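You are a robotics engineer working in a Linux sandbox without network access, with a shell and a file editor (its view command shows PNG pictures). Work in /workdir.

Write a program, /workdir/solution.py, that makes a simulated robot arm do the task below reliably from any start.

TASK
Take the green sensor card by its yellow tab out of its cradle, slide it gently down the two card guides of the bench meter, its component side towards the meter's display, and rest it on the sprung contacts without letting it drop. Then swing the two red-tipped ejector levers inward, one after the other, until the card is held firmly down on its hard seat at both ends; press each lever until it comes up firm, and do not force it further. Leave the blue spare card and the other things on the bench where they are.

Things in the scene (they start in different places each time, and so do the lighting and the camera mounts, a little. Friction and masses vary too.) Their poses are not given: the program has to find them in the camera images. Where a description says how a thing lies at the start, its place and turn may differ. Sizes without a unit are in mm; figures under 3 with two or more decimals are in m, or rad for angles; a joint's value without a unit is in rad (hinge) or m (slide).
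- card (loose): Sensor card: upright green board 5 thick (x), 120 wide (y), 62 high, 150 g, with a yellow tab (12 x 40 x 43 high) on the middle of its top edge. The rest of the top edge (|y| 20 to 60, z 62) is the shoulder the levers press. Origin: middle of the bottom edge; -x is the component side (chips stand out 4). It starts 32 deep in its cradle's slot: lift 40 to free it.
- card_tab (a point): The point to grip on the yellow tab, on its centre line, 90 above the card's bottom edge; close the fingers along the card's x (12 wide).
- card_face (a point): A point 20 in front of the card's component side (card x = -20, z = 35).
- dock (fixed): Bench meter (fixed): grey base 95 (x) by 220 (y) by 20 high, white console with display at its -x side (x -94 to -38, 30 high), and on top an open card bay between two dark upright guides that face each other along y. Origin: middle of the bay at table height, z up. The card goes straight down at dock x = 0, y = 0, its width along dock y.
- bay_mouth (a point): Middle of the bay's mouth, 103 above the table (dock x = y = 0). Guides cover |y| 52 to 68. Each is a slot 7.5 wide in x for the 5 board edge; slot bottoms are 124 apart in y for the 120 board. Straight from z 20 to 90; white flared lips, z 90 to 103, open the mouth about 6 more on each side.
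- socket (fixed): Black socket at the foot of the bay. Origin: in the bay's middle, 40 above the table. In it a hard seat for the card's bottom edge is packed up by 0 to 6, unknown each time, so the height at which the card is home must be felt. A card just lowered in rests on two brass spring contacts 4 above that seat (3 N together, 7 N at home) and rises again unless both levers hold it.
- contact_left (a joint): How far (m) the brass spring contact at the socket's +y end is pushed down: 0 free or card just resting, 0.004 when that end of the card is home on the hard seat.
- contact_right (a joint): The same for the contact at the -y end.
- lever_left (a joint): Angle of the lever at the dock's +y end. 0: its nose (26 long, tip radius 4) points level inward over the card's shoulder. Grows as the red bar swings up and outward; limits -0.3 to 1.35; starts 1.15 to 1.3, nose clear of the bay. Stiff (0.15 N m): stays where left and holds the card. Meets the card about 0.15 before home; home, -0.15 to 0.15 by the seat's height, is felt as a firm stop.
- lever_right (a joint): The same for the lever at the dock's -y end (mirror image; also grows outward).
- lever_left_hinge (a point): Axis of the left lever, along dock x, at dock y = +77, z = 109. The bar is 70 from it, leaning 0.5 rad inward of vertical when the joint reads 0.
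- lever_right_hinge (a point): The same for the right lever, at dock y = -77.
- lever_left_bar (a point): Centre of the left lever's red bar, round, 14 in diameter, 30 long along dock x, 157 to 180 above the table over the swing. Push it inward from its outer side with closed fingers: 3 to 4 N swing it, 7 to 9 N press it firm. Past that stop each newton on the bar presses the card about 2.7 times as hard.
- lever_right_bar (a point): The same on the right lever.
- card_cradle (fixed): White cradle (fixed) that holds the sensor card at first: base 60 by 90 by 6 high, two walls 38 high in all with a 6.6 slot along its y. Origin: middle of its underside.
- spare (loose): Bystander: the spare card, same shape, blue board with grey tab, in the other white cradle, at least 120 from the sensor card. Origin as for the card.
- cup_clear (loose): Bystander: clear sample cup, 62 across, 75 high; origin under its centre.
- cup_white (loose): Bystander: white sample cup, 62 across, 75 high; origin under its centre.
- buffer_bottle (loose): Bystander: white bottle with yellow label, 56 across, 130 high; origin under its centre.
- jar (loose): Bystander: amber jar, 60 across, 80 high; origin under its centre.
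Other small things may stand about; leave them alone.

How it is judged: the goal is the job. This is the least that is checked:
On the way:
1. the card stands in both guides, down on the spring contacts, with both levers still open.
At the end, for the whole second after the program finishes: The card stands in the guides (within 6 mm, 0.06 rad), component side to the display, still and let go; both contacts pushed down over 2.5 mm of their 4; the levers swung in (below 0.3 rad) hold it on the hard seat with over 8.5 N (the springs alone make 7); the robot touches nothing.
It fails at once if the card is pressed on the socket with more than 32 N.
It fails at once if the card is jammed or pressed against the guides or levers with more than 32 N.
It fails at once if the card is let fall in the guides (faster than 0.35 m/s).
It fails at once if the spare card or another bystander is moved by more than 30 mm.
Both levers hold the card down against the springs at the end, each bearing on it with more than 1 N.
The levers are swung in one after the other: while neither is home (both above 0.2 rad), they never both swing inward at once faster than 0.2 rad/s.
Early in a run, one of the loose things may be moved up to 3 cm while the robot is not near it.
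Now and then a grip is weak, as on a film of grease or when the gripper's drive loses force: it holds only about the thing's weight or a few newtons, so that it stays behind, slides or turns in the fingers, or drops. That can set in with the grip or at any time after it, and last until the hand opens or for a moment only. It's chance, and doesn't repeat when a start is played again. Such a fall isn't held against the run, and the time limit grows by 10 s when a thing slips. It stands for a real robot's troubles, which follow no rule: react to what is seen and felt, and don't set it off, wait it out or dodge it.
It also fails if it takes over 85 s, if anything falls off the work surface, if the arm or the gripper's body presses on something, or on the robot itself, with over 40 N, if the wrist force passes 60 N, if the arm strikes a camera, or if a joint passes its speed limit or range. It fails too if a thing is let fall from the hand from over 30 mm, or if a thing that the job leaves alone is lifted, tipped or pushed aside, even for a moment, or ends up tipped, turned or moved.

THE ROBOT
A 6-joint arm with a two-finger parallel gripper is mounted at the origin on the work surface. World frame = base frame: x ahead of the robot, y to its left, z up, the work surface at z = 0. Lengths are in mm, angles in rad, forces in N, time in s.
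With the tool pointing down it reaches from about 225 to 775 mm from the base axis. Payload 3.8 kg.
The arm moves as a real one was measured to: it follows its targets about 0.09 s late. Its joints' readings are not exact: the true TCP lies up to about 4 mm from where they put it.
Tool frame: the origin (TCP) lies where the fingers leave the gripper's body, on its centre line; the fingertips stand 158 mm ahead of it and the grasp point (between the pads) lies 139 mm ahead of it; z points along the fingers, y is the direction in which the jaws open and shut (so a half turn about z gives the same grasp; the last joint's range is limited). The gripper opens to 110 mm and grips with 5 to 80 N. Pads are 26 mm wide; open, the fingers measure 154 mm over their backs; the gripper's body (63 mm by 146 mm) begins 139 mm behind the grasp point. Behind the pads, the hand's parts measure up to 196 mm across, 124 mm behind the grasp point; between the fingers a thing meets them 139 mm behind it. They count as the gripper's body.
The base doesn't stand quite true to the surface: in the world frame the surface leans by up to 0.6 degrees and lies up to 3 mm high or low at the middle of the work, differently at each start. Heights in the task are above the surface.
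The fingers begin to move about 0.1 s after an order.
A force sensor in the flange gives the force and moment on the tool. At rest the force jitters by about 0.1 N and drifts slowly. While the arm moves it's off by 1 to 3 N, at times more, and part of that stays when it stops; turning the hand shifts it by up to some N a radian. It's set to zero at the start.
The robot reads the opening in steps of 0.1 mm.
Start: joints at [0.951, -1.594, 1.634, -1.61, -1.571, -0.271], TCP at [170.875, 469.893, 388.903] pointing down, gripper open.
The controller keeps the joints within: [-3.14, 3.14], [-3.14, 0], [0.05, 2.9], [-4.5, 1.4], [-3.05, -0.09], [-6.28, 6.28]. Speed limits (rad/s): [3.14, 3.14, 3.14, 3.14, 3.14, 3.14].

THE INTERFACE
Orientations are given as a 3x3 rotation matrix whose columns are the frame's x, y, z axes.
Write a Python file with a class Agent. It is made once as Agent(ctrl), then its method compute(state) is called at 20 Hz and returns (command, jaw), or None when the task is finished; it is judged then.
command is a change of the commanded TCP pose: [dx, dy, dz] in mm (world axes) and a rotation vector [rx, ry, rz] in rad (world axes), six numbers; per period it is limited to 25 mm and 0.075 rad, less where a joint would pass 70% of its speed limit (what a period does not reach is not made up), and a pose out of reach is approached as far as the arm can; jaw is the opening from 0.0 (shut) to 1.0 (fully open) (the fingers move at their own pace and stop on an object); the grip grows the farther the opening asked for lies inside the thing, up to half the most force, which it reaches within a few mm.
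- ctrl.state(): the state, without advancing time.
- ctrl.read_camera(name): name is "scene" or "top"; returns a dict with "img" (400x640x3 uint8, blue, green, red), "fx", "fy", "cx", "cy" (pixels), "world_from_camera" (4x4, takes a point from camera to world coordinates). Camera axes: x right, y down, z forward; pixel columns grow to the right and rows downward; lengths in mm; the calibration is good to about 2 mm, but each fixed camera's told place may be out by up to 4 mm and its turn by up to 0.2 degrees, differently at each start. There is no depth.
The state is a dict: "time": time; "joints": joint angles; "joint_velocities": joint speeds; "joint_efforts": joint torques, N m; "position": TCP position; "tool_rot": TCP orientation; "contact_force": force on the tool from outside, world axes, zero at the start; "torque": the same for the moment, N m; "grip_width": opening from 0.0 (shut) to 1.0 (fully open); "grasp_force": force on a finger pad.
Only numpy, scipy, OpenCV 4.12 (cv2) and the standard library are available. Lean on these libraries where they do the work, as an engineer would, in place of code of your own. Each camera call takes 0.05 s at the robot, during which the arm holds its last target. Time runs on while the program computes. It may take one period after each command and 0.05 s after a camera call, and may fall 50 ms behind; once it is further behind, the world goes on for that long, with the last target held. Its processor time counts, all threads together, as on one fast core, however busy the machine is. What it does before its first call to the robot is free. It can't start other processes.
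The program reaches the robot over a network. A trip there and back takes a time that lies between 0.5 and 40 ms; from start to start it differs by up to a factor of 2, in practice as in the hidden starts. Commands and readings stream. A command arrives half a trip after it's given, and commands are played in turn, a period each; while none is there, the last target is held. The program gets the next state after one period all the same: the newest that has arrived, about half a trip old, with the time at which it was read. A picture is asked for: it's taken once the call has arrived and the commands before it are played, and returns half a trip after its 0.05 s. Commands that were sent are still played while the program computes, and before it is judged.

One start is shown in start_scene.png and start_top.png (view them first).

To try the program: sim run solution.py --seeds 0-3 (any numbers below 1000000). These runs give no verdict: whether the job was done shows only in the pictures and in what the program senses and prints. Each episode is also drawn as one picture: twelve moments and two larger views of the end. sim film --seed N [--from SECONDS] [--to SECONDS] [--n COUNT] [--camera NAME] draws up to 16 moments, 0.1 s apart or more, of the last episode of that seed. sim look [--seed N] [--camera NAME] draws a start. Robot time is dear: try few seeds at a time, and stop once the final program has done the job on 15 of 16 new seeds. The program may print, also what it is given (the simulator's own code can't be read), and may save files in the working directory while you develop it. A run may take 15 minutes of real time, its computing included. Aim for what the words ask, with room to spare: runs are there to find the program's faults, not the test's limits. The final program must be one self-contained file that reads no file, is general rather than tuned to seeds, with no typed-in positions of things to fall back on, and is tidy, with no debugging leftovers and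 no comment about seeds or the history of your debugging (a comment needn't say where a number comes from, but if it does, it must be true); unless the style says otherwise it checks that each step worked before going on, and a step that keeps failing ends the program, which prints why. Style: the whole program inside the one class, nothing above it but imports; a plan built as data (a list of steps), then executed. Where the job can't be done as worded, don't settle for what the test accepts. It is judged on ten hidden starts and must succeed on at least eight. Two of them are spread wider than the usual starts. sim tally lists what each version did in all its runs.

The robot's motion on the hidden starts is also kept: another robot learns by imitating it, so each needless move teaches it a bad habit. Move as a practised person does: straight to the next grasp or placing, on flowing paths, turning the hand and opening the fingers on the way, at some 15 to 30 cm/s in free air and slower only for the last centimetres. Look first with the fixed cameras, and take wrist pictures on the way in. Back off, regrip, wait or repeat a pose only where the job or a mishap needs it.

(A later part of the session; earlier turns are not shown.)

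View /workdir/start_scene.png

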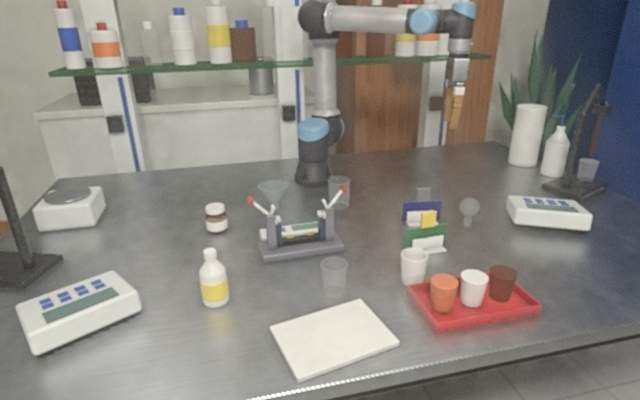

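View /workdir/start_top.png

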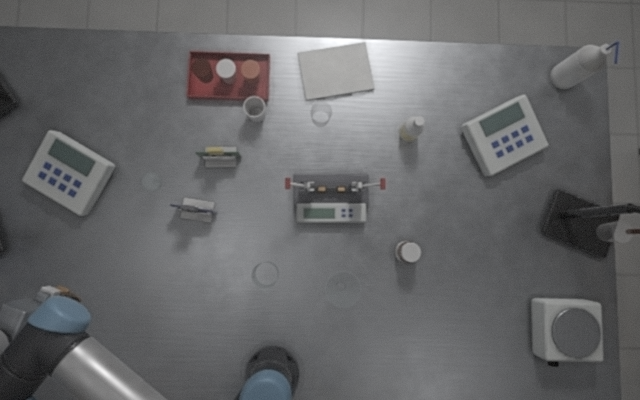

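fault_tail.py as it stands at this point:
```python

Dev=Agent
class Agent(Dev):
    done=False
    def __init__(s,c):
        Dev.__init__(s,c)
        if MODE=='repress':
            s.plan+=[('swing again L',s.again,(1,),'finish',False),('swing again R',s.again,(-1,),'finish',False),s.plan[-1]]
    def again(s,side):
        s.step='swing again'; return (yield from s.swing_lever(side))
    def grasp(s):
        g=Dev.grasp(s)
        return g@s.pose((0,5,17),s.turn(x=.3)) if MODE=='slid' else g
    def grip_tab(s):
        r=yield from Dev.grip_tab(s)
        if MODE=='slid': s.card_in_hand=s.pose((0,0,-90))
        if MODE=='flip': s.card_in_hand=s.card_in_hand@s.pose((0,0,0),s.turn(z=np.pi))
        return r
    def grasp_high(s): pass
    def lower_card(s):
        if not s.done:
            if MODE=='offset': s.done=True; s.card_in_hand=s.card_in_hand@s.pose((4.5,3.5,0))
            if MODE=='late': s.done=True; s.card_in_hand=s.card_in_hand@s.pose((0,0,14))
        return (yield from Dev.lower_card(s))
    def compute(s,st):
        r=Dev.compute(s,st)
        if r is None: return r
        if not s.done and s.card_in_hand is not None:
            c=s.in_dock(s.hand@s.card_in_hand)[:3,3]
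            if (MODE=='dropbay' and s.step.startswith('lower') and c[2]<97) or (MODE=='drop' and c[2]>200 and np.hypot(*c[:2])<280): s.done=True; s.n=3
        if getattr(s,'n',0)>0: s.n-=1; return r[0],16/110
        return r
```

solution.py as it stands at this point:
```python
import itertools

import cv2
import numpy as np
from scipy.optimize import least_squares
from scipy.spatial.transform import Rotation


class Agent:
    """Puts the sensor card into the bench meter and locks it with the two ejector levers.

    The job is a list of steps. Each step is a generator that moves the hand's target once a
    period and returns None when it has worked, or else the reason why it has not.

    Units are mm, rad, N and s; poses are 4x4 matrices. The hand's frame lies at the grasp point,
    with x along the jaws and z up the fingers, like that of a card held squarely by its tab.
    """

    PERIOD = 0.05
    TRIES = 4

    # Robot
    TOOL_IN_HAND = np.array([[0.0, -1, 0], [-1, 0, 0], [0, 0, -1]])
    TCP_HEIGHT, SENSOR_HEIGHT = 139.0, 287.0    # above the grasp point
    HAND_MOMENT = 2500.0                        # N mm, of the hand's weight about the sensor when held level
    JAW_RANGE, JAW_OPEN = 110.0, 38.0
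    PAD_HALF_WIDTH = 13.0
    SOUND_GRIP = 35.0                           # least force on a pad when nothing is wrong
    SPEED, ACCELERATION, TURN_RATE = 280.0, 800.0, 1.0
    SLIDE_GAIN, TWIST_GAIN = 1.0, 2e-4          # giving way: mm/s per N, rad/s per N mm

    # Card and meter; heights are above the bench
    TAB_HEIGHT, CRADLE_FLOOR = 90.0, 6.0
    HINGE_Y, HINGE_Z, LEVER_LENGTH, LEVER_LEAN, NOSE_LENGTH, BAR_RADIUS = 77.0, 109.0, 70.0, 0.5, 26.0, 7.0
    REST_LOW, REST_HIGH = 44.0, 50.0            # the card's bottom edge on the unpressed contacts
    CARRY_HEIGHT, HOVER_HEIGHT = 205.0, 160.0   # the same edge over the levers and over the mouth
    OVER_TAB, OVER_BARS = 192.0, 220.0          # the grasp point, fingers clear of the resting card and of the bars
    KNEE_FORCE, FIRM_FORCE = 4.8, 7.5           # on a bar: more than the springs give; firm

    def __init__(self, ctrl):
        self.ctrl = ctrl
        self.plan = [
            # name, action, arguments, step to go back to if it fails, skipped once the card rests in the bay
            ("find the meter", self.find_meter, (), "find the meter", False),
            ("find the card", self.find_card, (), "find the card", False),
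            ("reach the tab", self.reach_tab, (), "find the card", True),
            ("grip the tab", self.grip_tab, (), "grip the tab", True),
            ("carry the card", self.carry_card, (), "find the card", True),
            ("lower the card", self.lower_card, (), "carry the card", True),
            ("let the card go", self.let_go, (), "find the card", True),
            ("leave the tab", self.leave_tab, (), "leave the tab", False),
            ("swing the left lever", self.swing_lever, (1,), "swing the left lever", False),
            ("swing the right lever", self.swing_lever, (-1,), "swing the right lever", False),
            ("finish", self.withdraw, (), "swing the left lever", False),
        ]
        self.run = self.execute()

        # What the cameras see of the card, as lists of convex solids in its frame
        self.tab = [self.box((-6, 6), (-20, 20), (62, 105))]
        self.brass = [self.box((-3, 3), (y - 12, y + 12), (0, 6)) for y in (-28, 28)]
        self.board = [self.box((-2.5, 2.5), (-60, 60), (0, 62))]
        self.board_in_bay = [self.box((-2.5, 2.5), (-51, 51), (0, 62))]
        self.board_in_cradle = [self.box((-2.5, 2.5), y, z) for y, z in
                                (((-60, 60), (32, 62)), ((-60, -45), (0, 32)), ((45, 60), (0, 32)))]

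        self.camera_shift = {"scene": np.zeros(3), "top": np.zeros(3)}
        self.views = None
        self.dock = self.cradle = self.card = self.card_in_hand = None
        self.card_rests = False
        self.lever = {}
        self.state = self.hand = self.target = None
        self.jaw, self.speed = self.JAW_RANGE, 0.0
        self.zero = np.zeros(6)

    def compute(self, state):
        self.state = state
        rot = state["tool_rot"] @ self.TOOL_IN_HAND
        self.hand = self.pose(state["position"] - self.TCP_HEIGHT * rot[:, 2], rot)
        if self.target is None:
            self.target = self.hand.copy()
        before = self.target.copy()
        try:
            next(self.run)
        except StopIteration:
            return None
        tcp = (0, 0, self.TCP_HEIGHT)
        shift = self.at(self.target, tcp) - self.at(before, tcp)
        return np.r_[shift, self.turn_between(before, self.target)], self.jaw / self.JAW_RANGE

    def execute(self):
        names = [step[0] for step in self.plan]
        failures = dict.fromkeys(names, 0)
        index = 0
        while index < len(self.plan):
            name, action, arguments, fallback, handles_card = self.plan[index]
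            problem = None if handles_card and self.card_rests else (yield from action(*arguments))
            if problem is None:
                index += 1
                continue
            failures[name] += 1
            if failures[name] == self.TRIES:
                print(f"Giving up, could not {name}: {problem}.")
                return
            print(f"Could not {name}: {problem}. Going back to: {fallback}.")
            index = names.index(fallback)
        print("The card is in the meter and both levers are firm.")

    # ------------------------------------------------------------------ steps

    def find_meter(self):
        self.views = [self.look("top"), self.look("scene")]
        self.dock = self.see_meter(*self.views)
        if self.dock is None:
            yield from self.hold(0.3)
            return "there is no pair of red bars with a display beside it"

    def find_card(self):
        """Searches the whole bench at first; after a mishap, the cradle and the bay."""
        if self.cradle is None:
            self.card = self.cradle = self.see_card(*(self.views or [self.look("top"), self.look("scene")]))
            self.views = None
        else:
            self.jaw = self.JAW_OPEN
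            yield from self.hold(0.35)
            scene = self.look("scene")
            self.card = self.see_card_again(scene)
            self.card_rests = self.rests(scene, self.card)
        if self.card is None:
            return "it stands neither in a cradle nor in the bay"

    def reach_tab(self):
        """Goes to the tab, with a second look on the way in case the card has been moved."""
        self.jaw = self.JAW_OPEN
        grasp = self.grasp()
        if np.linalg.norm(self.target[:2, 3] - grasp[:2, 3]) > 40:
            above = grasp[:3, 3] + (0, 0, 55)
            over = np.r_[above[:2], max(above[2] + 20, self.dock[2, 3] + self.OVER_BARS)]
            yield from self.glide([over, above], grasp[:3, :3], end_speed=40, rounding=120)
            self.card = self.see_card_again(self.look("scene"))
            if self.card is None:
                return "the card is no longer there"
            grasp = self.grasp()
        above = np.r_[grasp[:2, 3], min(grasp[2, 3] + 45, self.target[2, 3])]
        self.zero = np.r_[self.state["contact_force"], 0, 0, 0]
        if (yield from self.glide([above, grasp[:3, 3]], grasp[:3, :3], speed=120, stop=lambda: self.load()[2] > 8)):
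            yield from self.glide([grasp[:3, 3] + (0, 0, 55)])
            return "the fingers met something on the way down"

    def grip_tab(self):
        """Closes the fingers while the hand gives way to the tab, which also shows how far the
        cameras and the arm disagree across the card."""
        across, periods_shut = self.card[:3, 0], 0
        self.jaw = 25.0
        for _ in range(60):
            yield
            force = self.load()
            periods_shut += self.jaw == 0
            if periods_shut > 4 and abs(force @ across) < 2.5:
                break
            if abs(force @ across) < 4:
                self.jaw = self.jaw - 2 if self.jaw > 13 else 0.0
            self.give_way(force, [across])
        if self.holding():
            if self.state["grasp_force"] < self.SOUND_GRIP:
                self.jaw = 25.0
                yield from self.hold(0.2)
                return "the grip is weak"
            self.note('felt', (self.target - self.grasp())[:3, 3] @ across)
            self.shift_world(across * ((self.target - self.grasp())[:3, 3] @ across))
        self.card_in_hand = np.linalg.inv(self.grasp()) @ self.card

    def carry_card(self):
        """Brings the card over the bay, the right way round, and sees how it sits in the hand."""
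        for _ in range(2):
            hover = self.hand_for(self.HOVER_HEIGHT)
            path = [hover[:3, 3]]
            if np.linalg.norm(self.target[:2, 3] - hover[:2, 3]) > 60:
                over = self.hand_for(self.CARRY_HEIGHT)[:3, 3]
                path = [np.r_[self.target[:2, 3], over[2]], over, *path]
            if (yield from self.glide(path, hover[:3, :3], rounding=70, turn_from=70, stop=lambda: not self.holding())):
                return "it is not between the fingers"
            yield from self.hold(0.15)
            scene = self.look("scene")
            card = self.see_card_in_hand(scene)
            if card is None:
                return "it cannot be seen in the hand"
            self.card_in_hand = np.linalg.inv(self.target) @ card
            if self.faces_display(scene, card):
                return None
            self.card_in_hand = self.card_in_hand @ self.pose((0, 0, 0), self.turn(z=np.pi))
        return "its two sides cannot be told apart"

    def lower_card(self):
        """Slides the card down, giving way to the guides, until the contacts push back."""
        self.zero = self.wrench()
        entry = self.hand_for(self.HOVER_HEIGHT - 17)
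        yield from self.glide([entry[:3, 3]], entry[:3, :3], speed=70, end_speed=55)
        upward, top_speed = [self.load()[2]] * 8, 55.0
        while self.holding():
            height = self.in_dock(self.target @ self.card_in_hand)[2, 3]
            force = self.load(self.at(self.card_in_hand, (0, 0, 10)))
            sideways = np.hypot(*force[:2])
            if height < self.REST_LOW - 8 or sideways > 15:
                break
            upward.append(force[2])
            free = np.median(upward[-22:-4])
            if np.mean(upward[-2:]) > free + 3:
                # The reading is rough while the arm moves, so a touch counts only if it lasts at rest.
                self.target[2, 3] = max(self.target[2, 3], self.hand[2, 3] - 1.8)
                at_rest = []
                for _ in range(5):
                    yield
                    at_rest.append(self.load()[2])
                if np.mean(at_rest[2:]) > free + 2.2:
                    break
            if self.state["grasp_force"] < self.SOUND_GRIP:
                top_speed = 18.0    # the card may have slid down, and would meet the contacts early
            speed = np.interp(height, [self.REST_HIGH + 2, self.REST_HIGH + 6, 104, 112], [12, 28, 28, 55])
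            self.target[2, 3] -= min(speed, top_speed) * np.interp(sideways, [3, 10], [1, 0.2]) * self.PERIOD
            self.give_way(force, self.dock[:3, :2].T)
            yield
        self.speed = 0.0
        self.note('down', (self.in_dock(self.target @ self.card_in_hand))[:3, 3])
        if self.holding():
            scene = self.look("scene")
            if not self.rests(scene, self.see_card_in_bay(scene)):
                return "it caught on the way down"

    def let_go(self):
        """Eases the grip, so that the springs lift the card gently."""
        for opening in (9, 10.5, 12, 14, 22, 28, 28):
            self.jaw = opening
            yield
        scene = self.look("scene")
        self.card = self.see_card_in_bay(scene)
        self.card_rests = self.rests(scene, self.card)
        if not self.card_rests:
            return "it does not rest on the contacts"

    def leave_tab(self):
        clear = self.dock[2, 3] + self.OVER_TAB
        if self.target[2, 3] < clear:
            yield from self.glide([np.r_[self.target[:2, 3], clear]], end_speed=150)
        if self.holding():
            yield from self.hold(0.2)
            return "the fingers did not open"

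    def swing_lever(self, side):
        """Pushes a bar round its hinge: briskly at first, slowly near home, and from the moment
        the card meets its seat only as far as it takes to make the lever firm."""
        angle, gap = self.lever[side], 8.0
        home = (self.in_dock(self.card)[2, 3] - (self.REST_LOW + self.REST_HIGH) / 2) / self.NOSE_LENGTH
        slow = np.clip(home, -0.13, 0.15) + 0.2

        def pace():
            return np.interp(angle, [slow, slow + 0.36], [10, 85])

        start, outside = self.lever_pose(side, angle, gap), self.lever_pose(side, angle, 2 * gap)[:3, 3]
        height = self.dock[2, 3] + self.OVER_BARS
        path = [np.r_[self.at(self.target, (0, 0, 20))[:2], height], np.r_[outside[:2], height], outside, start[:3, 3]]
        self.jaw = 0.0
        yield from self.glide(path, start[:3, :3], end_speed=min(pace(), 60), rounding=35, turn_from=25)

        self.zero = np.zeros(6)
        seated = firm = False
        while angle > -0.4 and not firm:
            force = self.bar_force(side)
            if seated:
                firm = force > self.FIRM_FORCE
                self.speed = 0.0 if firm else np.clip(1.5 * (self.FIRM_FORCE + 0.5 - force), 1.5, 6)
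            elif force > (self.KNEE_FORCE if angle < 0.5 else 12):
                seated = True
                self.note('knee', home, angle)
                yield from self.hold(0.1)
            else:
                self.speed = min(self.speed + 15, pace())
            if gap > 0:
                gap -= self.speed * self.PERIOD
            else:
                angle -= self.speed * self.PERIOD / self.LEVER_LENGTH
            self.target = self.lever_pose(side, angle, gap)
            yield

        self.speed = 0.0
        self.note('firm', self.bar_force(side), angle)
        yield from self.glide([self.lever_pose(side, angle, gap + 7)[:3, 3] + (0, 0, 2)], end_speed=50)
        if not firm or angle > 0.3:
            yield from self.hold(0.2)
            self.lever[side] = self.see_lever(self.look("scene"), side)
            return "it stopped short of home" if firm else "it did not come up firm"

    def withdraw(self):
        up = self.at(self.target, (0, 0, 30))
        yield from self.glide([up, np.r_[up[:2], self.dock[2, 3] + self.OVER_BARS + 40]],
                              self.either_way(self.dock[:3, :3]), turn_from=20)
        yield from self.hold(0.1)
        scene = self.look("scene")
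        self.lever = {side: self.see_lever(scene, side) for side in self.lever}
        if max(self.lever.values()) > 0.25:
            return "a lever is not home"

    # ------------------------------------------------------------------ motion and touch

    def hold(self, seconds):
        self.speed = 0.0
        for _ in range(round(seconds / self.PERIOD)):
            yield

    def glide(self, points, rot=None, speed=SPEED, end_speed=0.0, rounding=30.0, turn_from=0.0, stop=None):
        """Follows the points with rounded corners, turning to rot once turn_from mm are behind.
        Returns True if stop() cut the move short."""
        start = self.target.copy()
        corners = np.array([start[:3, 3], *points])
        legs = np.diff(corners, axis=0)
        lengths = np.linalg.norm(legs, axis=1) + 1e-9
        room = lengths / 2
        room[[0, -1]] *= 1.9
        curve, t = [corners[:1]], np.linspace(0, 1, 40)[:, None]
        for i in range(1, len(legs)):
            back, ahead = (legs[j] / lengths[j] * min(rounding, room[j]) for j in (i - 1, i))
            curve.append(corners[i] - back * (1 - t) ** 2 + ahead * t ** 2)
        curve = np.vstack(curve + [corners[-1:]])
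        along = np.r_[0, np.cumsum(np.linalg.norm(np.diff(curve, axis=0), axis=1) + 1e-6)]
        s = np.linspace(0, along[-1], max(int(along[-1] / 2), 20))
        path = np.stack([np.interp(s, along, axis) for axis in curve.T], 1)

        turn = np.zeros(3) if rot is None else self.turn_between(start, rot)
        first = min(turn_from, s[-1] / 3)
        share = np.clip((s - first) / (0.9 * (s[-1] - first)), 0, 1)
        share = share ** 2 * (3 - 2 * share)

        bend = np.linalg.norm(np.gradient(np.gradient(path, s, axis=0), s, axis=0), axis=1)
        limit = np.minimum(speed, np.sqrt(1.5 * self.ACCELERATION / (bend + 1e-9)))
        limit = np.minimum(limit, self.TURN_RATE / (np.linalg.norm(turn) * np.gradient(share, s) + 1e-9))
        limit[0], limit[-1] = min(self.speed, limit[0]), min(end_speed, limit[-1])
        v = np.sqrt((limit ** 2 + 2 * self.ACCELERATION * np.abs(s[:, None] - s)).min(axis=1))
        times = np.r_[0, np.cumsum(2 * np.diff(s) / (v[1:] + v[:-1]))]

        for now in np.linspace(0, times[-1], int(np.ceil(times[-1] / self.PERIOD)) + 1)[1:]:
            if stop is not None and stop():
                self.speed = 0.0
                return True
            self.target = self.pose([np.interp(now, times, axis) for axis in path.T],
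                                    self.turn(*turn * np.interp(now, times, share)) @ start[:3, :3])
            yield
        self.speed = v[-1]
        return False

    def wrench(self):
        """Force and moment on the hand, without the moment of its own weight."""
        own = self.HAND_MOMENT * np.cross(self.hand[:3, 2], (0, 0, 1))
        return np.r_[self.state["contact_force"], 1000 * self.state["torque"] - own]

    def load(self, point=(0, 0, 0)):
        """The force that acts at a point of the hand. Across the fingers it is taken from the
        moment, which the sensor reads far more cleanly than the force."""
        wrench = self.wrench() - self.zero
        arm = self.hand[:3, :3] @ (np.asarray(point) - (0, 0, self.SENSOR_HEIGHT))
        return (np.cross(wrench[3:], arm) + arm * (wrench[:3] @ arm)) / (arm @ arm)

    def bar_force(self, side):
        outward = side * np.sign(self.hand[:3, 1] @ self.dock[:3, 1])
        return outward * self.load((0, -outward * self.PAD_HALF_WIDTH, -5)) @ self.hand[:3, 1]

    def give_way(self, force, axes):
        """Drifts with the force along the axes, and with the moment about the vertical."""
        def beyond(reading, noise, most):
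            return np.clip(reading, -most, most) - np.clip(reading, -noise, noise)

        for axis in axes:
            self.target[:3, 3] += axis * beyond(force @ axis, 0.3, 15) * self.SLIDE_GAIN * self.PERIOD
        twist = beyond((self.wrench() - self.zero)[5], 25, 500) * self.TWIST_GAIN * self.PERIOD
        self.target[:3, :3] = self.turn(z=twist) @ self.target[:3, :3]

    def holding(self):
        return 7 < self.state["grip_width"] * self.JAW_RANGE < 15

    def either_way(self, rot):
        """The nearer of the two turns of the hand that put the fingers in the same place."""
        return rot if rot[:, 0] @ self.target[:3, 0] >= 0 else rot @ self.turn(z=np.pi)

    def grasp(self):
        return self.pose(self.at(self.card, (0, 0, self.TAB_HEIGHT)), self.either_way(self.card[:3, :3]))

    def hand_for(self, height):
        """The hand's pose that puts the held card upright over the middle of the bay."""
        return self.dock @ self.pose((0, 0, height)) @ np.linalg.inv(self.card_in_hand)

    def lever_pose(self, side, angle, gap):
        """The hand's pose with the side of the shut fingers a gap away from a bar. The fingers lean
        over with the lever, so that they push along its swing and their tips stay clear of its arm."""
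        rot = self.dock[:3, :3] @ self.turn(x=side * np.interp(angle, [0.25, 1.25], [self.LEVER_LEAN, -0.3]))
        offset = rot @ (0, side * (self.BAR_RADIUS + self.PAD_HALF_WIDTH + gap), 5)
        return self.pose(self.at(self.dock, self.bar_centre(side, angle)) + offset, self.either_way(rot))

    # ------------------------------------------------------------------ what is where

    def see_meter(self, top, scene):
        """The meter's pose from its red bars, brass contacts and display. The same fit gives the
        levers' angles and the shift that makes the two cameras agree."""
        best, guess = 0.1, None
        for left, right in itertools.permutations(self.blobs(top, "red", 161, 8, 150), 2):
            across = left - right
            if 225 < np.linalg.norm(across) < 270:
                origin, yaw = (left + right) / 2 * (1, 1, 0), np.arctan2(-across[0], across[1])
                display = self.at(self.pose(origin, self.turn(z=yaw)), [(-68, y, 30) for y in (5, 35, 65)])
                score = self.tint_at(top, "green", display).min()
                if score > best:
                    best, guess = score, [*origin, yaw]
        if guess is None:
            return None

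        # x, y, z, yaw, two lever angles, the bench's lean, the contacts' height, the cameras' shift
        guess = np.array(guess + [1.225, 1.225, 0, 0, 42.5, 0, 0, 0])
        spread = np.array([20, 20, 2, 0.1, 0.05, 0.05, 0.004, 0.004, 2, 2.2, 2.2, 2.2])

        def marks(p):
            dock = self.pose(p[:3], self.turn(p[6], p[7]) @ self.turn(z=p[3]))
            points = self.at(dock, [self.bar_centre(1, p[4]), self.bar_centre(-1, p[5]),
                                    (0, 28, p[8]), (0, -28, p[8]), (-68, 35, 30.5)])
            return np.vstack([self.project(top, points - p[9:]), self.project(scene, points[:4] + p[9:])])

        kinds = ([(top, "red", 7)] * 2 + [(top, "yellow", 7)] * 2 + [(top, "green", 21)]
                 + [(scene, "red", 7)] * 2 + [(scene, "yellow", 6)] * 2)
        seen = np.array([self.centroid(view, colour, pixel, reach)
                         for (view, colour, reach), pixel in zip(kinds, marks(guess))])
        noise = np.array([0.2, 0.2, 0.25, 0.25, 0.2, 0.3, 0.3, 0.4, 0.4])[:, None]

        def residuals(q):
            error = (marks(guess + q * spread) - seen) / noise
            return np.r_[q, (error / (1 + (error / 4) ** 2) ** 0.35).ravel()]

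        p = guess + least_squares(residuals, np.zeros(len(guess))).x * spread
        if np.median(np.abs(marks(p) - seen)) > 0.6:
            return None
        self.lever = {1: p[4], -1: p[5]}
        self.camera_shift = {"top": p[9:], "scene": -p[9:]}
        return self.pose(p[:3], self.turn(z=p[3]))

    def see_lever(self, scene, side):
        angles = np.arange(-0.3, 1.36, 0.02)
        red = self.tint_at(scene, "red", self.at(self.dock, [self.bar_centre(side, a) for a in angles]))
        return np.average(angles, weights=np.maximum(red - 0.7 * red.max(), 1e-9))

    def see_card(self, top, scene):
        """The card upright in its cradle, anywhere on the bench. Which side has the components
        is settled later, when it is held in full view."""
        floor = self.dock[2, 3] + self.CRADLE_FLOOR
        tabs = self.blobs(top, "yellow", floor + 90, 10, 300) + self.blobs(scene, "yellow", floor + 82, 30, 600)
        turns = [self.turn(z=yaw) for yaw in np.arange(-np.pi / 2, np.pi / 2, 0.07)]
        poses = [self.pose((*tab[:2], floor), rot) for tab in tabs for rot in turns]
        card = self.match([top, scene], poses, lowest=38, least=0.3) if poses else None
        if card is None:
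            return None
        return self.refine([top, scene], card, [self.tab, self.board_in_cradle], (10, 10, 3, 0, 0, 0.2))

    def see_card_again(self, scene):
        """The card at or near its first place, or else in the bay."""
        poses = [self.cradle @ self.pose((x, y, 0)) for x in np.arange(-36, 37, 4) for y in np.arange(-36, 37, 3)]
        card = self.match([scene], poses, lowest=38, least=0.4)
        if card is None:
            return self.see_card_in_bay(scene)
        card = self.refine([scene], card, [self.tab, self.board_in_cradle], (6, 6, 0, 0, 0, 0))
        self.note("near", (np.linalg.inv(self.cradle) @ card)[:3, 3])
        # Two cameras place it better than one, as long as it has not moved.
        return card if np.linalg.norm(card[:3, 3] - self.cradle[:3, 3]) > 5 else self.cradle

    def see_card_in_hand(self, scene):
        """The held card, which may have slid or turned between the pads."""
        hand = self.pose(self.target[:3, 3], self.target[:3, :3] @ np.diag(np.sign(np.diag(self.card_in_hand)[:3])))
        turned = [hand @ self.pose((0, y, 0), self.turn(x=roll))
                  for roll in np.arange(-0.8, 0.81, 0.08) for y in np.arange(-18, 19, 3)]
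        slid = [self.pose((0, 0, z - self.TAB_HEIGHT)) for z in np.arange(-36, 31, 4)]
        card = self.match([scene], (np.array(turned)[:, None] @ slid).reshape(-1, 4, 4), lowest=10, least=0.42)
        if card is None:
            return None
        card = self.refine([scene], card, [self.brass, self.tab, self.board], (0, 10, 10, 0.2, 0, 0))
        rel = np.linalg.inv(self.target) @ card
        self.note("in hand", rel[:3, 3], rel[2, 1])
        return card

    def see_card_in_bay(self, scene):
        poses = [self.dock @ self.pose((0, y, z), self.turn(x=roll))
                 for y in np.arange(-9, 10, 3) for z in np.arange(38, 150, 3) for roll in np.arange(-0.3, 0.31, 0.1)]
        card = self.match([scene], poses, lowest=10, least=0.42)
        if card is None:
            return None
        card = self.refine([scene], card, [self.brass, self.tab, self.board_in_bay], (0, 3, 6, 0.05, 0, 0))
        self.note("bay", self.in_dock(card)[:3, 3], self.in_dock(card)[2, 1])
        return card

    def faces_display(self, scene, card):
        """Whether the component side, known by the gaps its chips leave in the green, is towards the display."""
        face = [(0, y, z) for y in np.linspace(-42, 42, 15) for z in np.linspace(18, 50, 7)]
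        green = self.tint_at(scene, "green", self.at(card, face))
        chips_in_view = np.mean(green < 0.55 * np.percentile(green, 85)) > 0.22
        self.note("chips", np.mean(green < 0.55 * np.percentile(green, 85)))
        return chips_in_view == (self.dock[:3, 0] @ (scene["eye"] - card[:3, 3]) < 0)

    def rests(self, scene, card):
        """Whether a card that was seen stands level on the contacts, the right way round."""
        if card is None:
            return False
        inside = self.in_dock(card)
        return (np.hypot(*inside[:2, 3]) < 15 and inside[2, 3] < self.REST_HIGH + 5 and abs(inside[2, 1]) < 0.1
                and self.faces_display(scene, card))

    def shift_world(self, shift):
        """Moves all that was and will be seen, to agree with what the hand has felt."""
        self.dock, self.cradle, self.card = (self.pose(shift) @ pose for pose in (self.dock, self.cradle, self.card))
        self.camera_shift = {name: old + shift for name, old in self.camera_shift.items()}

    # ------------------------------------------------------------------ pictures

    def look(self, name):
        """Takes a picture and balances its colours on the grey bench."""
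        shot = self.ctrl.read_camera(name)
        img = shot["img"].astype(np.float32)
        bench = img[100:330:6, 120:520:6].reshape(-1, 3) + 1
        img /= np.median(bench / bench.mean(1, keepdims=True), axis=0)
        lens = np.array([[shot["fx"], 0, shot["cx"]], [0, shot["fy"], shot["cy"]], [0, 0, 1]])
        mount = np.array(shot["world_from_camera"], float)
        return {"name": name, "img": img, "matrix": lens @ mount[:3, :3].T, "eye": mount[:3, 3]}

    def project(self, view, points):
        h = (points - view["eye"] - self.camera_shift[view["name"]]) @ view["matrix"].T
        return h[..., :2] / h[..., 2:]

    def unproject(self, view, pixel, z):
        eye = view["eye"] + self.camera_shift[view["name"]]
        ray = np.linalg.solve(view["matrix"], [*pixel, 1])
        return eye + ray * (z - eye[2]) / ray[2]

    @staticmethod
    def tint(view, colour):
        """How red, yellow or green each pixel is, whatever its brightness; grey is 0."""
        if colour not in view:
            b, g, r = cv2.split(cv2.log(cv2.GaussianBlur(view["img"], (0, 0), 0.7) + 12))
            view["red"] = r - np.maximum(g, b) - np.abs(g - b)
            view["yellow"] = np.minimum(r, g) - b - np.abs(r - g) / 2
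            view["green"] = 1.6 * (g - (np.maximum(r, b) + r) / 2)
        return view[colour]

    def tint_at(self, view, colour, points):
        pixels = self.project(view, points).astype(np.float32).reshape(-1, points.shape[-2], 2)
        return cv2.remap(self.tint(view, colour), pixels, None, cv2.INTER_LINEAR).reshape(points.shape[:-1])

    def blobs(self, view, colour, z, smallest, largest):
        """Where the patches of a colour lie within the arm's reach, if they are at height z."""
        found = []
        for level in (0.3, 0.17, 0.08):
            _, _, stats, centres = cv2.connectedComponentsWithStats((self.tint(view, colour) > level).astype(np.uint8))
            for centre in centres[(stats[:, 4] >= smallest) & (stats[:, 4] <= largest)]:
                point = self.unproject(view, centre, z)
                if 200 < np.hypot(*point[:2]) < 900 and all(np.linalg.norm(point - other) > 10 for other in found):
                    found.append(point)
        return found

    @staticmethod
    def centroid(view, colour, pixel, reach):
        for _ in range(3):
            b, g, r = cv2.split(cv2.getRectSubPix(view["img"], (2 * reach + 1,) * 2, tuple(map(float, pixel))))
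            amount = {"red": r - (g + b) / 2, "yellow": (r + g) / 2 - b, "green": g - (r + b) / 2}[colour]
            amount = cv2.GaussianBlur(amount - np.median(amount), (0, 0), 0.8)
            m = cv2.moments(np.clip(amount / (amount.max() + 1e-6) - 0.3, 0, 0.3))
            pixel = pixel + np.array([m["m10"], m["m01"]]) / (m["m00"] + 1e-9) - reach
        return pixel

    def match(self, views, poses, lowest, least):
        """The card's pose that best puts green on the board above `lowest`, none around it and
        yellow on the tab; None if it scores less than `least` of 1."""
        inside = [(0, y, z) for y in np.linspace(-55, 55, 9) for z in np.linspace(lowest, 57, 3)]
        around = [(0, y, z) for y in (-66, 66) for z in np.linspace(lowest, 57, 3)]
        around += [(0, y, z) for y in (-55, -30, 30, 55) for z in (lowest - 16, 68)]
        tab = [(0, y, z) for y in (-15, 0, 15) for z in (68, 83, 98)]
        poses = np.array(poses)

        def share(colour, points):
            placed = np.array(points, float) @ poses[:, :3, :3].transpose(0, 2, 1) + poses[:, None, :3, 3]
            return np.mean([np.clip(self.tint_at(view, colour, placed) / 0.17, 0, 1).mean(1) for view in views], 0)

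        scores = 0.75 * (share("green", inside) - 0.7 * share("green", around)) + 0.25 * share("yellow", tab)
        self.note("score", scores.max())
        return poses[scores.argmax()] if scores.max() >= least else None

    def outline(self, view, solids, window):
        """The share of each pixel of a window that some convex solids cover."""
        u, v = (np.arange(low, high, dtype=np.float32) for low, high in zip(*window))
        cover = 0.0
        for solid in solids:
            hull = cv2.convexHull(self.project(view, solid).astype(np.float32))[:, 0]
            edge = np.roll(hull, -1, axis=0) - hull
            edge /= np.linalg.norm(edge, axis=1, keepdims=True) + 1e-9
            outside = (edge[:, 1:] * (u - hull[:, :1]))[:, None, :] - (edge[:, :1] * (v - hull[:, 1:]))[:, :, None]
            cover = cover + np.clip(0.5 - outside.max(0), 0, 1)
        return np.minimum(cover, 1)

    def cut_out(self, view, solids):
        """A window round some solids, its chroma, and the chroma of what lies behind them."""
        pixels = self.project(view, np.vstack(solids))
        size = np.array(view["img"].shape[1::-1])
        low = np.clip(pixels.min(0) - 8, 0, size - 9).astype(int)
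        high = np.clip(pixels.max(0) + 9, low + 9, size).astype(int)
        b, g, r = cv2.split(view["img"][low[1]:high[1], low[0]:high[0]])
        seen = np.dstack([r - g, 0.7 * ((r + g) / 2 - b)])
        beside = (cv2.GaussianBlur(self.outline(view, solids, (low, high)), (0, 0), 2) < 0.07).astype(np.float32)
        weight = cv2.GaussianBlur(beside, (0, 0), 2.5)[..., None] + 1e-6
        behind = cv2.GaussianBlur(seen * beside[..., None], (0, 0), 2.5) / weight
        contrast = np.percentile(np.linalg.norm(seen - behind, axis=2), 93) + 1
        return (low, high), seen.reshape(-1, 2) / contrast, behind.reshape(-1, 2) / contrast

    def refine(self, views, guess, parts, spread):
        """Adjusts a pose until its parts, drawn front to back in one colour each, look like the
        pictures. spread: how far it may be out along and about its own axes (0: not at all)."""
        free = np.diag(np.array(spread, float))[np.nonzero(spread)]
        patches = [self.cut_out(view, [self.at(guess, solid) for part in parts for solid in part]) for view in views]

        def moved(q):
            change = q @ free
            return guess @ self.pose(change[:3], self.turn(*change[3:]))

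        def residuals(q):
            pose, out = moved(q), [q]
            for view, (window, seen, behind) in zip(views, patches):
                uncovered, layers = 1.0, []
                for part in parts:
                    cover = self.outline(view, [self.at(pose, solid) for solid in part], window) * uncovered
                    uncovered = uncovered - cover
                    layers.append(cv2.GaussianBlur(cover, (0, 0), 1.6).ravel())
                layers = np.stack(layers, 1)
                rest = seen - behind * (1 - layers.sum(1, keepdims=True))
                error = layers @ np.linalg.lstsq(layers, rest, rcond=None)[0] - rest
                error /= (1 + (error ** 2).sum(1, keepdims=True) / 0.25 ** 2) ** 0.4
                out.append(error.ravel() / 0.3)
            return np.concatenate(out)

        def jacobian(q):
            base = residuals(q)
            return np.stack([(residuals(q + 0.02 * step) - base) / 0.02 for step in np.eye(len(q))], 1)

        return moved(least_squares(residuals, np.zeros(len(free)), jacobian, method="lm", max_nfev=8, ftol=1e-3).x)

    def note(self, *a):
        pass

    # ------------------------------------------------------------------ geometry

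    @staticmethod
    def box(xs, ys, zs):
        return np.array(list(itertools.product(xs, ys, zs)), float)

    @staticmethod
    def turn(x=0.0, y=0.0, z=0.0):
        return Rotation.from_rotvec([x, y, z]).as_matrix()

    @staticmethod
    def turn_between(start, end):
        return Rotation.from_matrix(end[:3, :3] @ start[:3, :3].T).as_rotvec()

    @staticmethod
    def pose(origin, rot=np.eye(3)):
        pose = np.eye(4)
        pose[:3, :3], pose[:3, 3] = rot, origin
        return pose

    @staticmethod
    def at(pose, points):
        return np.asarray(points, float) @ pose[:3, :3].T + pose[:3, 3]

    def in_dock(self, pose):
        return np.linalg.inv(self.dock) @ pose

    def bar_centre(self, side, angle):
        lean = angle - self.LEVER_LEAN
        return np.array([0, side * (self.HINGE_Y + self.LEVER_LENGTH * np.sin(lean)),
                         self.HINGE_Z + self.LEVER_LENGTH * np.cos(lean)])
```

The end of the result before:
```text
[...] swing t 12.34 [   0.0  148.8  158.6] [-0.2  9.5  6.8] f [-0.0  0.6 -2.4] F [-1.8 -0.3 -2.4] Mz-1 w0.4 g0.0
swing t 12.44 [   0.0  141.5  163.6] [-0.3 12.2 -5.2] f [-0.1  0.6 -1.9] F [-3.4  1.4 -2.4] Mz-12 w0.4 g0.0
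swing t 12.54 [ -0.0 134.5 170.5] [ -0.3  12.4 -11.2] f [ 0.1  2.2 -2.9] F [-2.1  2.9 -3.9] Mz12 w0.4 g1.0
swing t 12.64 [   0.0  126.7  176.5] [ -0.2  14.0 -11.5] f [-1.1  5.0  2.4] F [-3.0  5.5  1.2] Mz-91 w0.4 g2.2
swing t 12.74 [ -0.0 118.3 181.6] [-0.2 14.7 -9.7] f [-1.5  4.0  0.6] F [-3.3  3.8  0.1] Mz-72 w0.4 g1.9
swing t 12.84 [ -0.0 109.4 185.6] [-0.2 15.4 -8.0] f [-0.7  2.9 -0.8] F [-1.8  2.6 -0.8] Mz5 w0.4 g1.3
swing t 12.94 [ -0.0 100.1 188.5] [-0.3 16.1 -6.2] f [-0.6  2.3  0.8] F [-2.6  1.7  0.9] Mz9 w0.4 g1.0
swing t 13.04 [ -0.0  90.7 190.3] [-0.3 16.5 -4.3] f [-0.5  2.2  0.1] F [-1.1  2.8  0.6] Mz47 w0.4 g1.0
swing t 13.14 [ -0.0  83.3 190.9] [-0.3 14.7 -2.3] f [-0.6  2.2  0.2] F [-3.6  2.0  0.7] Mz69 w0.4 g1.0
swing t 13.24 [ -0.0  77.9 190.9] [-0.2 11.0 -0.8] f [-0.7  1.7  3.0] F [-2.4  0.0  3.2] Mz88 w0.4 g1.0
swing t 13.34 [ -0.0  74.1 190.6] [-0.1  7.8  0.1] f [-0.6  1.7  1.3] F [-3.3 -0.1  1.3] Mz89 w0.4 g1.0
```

```bash
cd /workdir; cp solution.py src.py; python3 - <<'E'
s=open('src.py').read()
def rep(a,b):
    global s
    assert s.count(a)==1,a
    s=s.replace(a,b)
def between(a,b,new):
    global s
    i=s.index(a); j=s.index(b,i); s=s[:i]+new+s[j:]
between('''            ("grip the tab"''','''            ("lower the card"''','''            ("grip the tab", self.grip_tab, (), "find the card", True),
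            ("lift the card", self.lift_card, (), "reach the tab", True),
            ("carry the card", self.carry_card, (), "find the card", True),
            ("line the card up", self.line_up, (), "carry the card", True),
''')
between("        if self.holding():\n            if self.state[\"grasp_force\"]","    def lower_card",'''        if not self.holding():
            return "the fingers did not close on it"
        self.note('felt', (self.target - self.grasp())[:3, 3] @ across)
        self.shift_world(across * ((self.target - self.grasp())[:3, 3] @ across))
        self.card_in_hand = np.linalg.inv(self.grasp()) @ self.card

    def lift_card(self):
        """The first part of the lift, in which the slot still holds the card if the grip gives way."""
        if (yield from self.glide([self.target[:3, 3] + (0, 0, 16)], end_speed=self.SPEED, stop=self.grip_is_weak)):
            self.jaw = self.JAW_OPEN
            yield from self.hold(0.2)
            return "the grip is weak"

    def carry_card(self):
        hover = self.hand_for(self.HOVER_HEIGHT)
        path = [hover[:3, 3]]
        if np.linalg.norm(self.target[:2, 3] - hover[:2, 3]) > 60:
            over = self.hand_for(self.CARRY_HEIGHT)[:3, 3]
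            path = [np.r_[self.target[:2, 3], over[2]], over, *path]
        if (yield from self.glide(path, hover[:3, :3], rounding=70, turn_from=55, stop=lambda: not self.holding())):
            return "it has slipped out of the fingers"

    def line_up(self):
        """Sees how the card sits in the hand, and brings it square over the mouth."""
        yield from self.hold(0.15)
        scene = self.look("scene")
        card = self.see_card_in_hand(scene)
        if card is None:
            return "it cannot be seen in the hand"
        self.card_in_hand = np.linalg.inv(self.target) @ card
        if not self.faces_display(scene, card):
            self.card_in_hand = self.card_in_hand @ self.pose((0, 0, 0), self.turn(z=np.pi))
            return "its component side is away from the display"
        self.zero = self.wrench()
        entry = self.hand_for(self.ENTRY_HEIGHT)
        yield from self.glide([entry[:3, 3]], entry[:3, :3], speed=70, end_speed=55)

''')
rep("""        self.zero = self.wrench()
        entry = self.hand_for(self.HOVER_HEIGHT - 17)
        yield from self.glide([entry[:3, 3]], entry[:3, :3], speed=70, end_speed=55)
""","")
rep("""            if self.state["grasp_force"] < self.SOUND_GRIP:
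""","""            if self.grip_is_weak():
""")
rep("""    CARRY_HEIGHT, HOVER_HEIGHT = 205.0, 160.0   # the same edge over the levers and over the mouth
""","""    CARRY_HEIGHT, HOVER_HEIGHT = 205.0, 160.0   # the same edge over the bars and between them
    ENTRY_HEIGHT = 143.0                        # and just over the open levers' noses
""")
rep("""    def either_way(""","""    def grip_is_weak(self):
        return self.state["grasp_force"] < self.SOUND_GRIP

    def either_way(""")
rep("""        first = min(turn_from""","""        if abs(turn[2]) > 2 and abs(self.state["joints"][5] - turn[2]) > 4.5:
            turn *= 1 - 2 * np.pi / np.linalg.norm(turn)    # the other way round, where the last joint has room
        first = min(turn_from""")
rep("""        before = self.target.copy()
""","""        if np.linalg.norm(self.hand[:3, 3] - self.target[:3, 3]) > self.MOST_LAG:
            print("Giving up: the arm does not follow its target.")
            return None
        before = self.target.copy()
""")
rep("""    SLIDE_GAIN,""","""    MOST_LAG = 80.0                             # how far the hand may trail its target
    SLIDE_GAIN,""")
rep("[self.LEVER_LEAN, -0.3]","[self.LEVER_LEAN, -0.25]")
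rep("self.PAD_HALF_WIDTH + gap), 5)","self.PAD_HALF_WIDTH + gap), 6)")
rep("(0, -outward * self.PAD_HALF_WIDTH, -5)","(0, -outward * self.PAD_HALF_WIDTH, -6)")
rep("""        start, outside = self.lever_pose(side, angle, gap), self.lever_pose(side, angle, 2 * gap)[:3, 3]
""","""        start = self.lever_pose(side, angle, gap)
        outside = self.lever_pose(side, angle, 2 * gap)[:3, 3] + (0, 0, 6)
""")
rep("""        hand = self.pose(self.target[:3, 3], self.target[:3, :3] @ np.diag(np.sign(np.diag(self.card_in_hand)[:3])))
""","""        hand = self.target @ self.pose((0, 0, 0), self.turn(z=0 if self.card_in_hand[0, 0] > 0 else np.pi))
""")
rep("""        chips_in_view = np.mean(""","""        chips_in_view = np.mean(""")
open('src.py','w').write(s)
E
cat > mk.sh <<'E'
python3 - <<'P'
import re
s=open('src.py').read()
s=s.replace("    def note(self, *a):\n        pass\n\n","")
s=''.join(l for l in s.splitlines(True) if 'self.note(' not in l and 'rel = np.linalg' not in l)
open('solution.py','w').write(s)
P
cat src.py dev_tail.py > dev.py
E
sh mk.sh
python3 - <<'E'
import pickle,glob,numpy as np
for f in sorted(glob.glob('/workdir/data/r*.pkl'))[:12]:
    log=pickle.load(open(f,'rb'))[0]; A=[];B=[]
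    for tag,st,T,H,jaw,w,z in log:
        c=np.cross(H[:3,2],(0,0,1))
        if tag.startswith(('swing','finish','withdraw')) and st['grasp_force']==0 and np.linalg.norm(c)>.3: A+=list(c[:2]); B+=list(1000*st['torque'][:2])
    if A: print(round(np.dot(A,B)/np.dot(A,A)),end=' ')
E
python3 - <<'E'
s=open('/workdir/fault_tail.py').read()
s=s.replace("        if getattr(s,'n',0)>0:","        if MODE=='weak' and not s.done and s.step.startswith('lift'): s.done=True; s.w=8\n        if getattr(s,'w',0)>0: s.w-=1; return r[0],max(r[1],11.6/110)\n        if getattr(s,'n',0)>0:")
s=s.replace("s.step.startswith('lower') and c[2]<97)","s.step.startswith('lower') and c[2]<97) or (MODE=='drophover' and s.step.startswith('line'))")
s=s.replace("if MODE=='offset':","if MODE=='miss': s.done=True; s.target[:3,3]+=s.dock[:3,0]*10\n            if MODE=='offset':")
open('/workdir/fault_tail.py','w').write(s)
E
k=26; for m in flip weak miss drophover; do (cat src.py dev_tail.py; echo "MODE='$m'"; cat fault_tail.py) > fault_$m.py; echo == $m; sim run fault_$m.py --seeds $k | grep -v "printed\|^1 run"; k=$((k+1)); done
```

```text
2567 2525 2610 2566 2617 2607 2639 2667 2715 2669 2680 == flip
seed 26: ran (27.89 s)
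  peaks (forces smoothed over 0.04 s; joint_speed as a share of its limit): {'wrist_N': 8.19, 'joint_speed': 0.37}
    0.0 score 0.604 | 2.1 score 0.891 | 2.1 near [ 0.65 -1.27  0.  ] | 3.6 felt 1.59 | 7.7 score 0.589 | 7.7 in hand [  0.    -1.02 -89.5 ] 0.03 | 7.7 chips 0.667 | Could not line the card up: its component side is away from the display. Going back to: carry the card.
    11.0 score 0.859 | 11.0 in hand [  0.     0.71 -90.06] 0.024 | 11.0 chips 0.0 | 15.3 down [ 2.73 -0.03 43.33] | 15.3 score 0.834 | 15.3 bay [ 0.    2.61 40.5 ] -0.007 | 15.3 chips 0.0 | 15.8 score 0.854 | 15.8 bay [-0.    2.65 43.14] -0.002 | 15.8 chips 0.0 | 20.3 knee -0.148 -0.139 | 20.7 firm 7.723 -0.143 | 24.9 knee -0.148 -0.104 | 25.4 firm 7.674 -0.11 | The card is in the meter and both levers are firm.
    saved 45504 levers [-0.1 -0.1]
seed 26 drawn, picture: /workdir/pics/film_49_26.png
== weak
seed 27: ran (23.37 s)
  peaks (forces smoothed over 0.04 s; joint_speed as a share of its limit): {'wrist_N': 7.69, 'joint_speed': 0.32}
    0.0 score 0.523 | 1.8 score 0.783 | 1.8 near [ 0.82 -0.78  0.  ] | 3.1 felt -0.032 | Could not lift the card: the grip is weak. Going back to: reach the tab.
    4.3 felt -0.082 | 7.0 score 0.835 | 7.0 in hand [ -0.     1.78 -90.03] 0.014 | 7.0 chips 0.0 | 10.9 down [-0.42 -0.   44.82] | 10.9 score 0.89 | 10.9 bay [ 0.    0.35 45.07] -0.002 | 10.9 chips 0.0 | 11.3 score 0.858 | 11.3 bay [ 0.    0.68 46.95] 0.011 | 11.3 chips 0.0 | 15.6 knee -0.002 -0.0 | 16.0 firm 7.729 -0.005 | 20.4 knee -0.002 -0.007 | 20.8 firm 7.719 -0.012 | The card is in the meter and both levers are firm.
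    saved 17454 levers [0.   0.02]
seed 27 drawn, picture: /workdir/pics/film_50_27.png
== miss
seed 28: ran (25.35 s, 0.12 s of it while the program computed)
  peaks (forces smoothed over 0.04 s; joint_speed as a share of its limit): {'wrist_N': 8.51, 'joint_speed': 0.42}
    0.0 score 0.581 | 2.0 score 0.849 | 2.0 near [ 1.02 -2.22  0.  ] | 3.5 felt 1.904 | 6.1 score 0.939 | 6.1 in hand [  0.    -1.76 -90.07] 0.015 | 6.1 chips 0.0 | 8.4 down [ 9.35  0.05 95.62] | 8.4 score 0.897 | 8.4 bay [-0.   -0.43 92.44] -0.008 | Could not lower the card: it caught on the way down. Going back to: carry the card.
    9.2 score 0.938 | 9.2 in hand [  0.    -1.58 -89.97] 0.016 | 9.2 chips 0.0 | 13.0 down [ 1.64 -0.01 46.02] | 13.0 score 0.886 | 13.0 bay [ 0.    0.35 45.51] 0.006 | 13.0 chips 0.0 | 13.4 score 0.882 | 13.4 bay [-0.    0.05 48.01] 0.003 | 13.4 chips 0.0 | 18.1 knee 0.039 -0.015 | 18.6 firm 7.685 -0.023 | 22.6 knee 0.039 0.078 | 22.8 firm 7.752 0.078 | The card is in the meter and both levers are firm.
    saved 36153 levers [0.03 0.04]
seed 28 drawn, picture: /workdir/pics/film_51_28.png
== drophover
seed 29: ran (18.14 s, 0.06 s of it while the program computed)
  peaks (forces smoothed over 0.04 s; joint_speed as a share of its limit): {'wrist_N': 8.08, 'joint_speed': 0.47}
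    0.0 score 0.55 | 1.9 score 0.693 | 1.9 near [ 0.63 -2.63  0.  ] | 3.2 felt 0.013 | 6.0 score 0.945 | 6.0 in hand [  0.    -0.37 -93.01] -0.001 | 6.0 chips 0.0 | 6.3 down [  0.  -0. 143.] | 6.7 score 0.862 | 6.7 bay [-0.    1.44 48.12] -0.016 | 6.7 chips 0.0 | Could not leave the tab: the fingers did not open. Going back to: leave the tab.
    10.5 knee 0.043 0.095 | 11.1 firm 7.677 0.086 | 15.2 knee 0.043 0.06 | 15.6 firm 7.67 0.055 | The card is in the meter and both levers are firm.
    saved 24333 levers [0.1  0.08]
seed 29 drawn, picture: /workdir/pics/film_52_29.png
```

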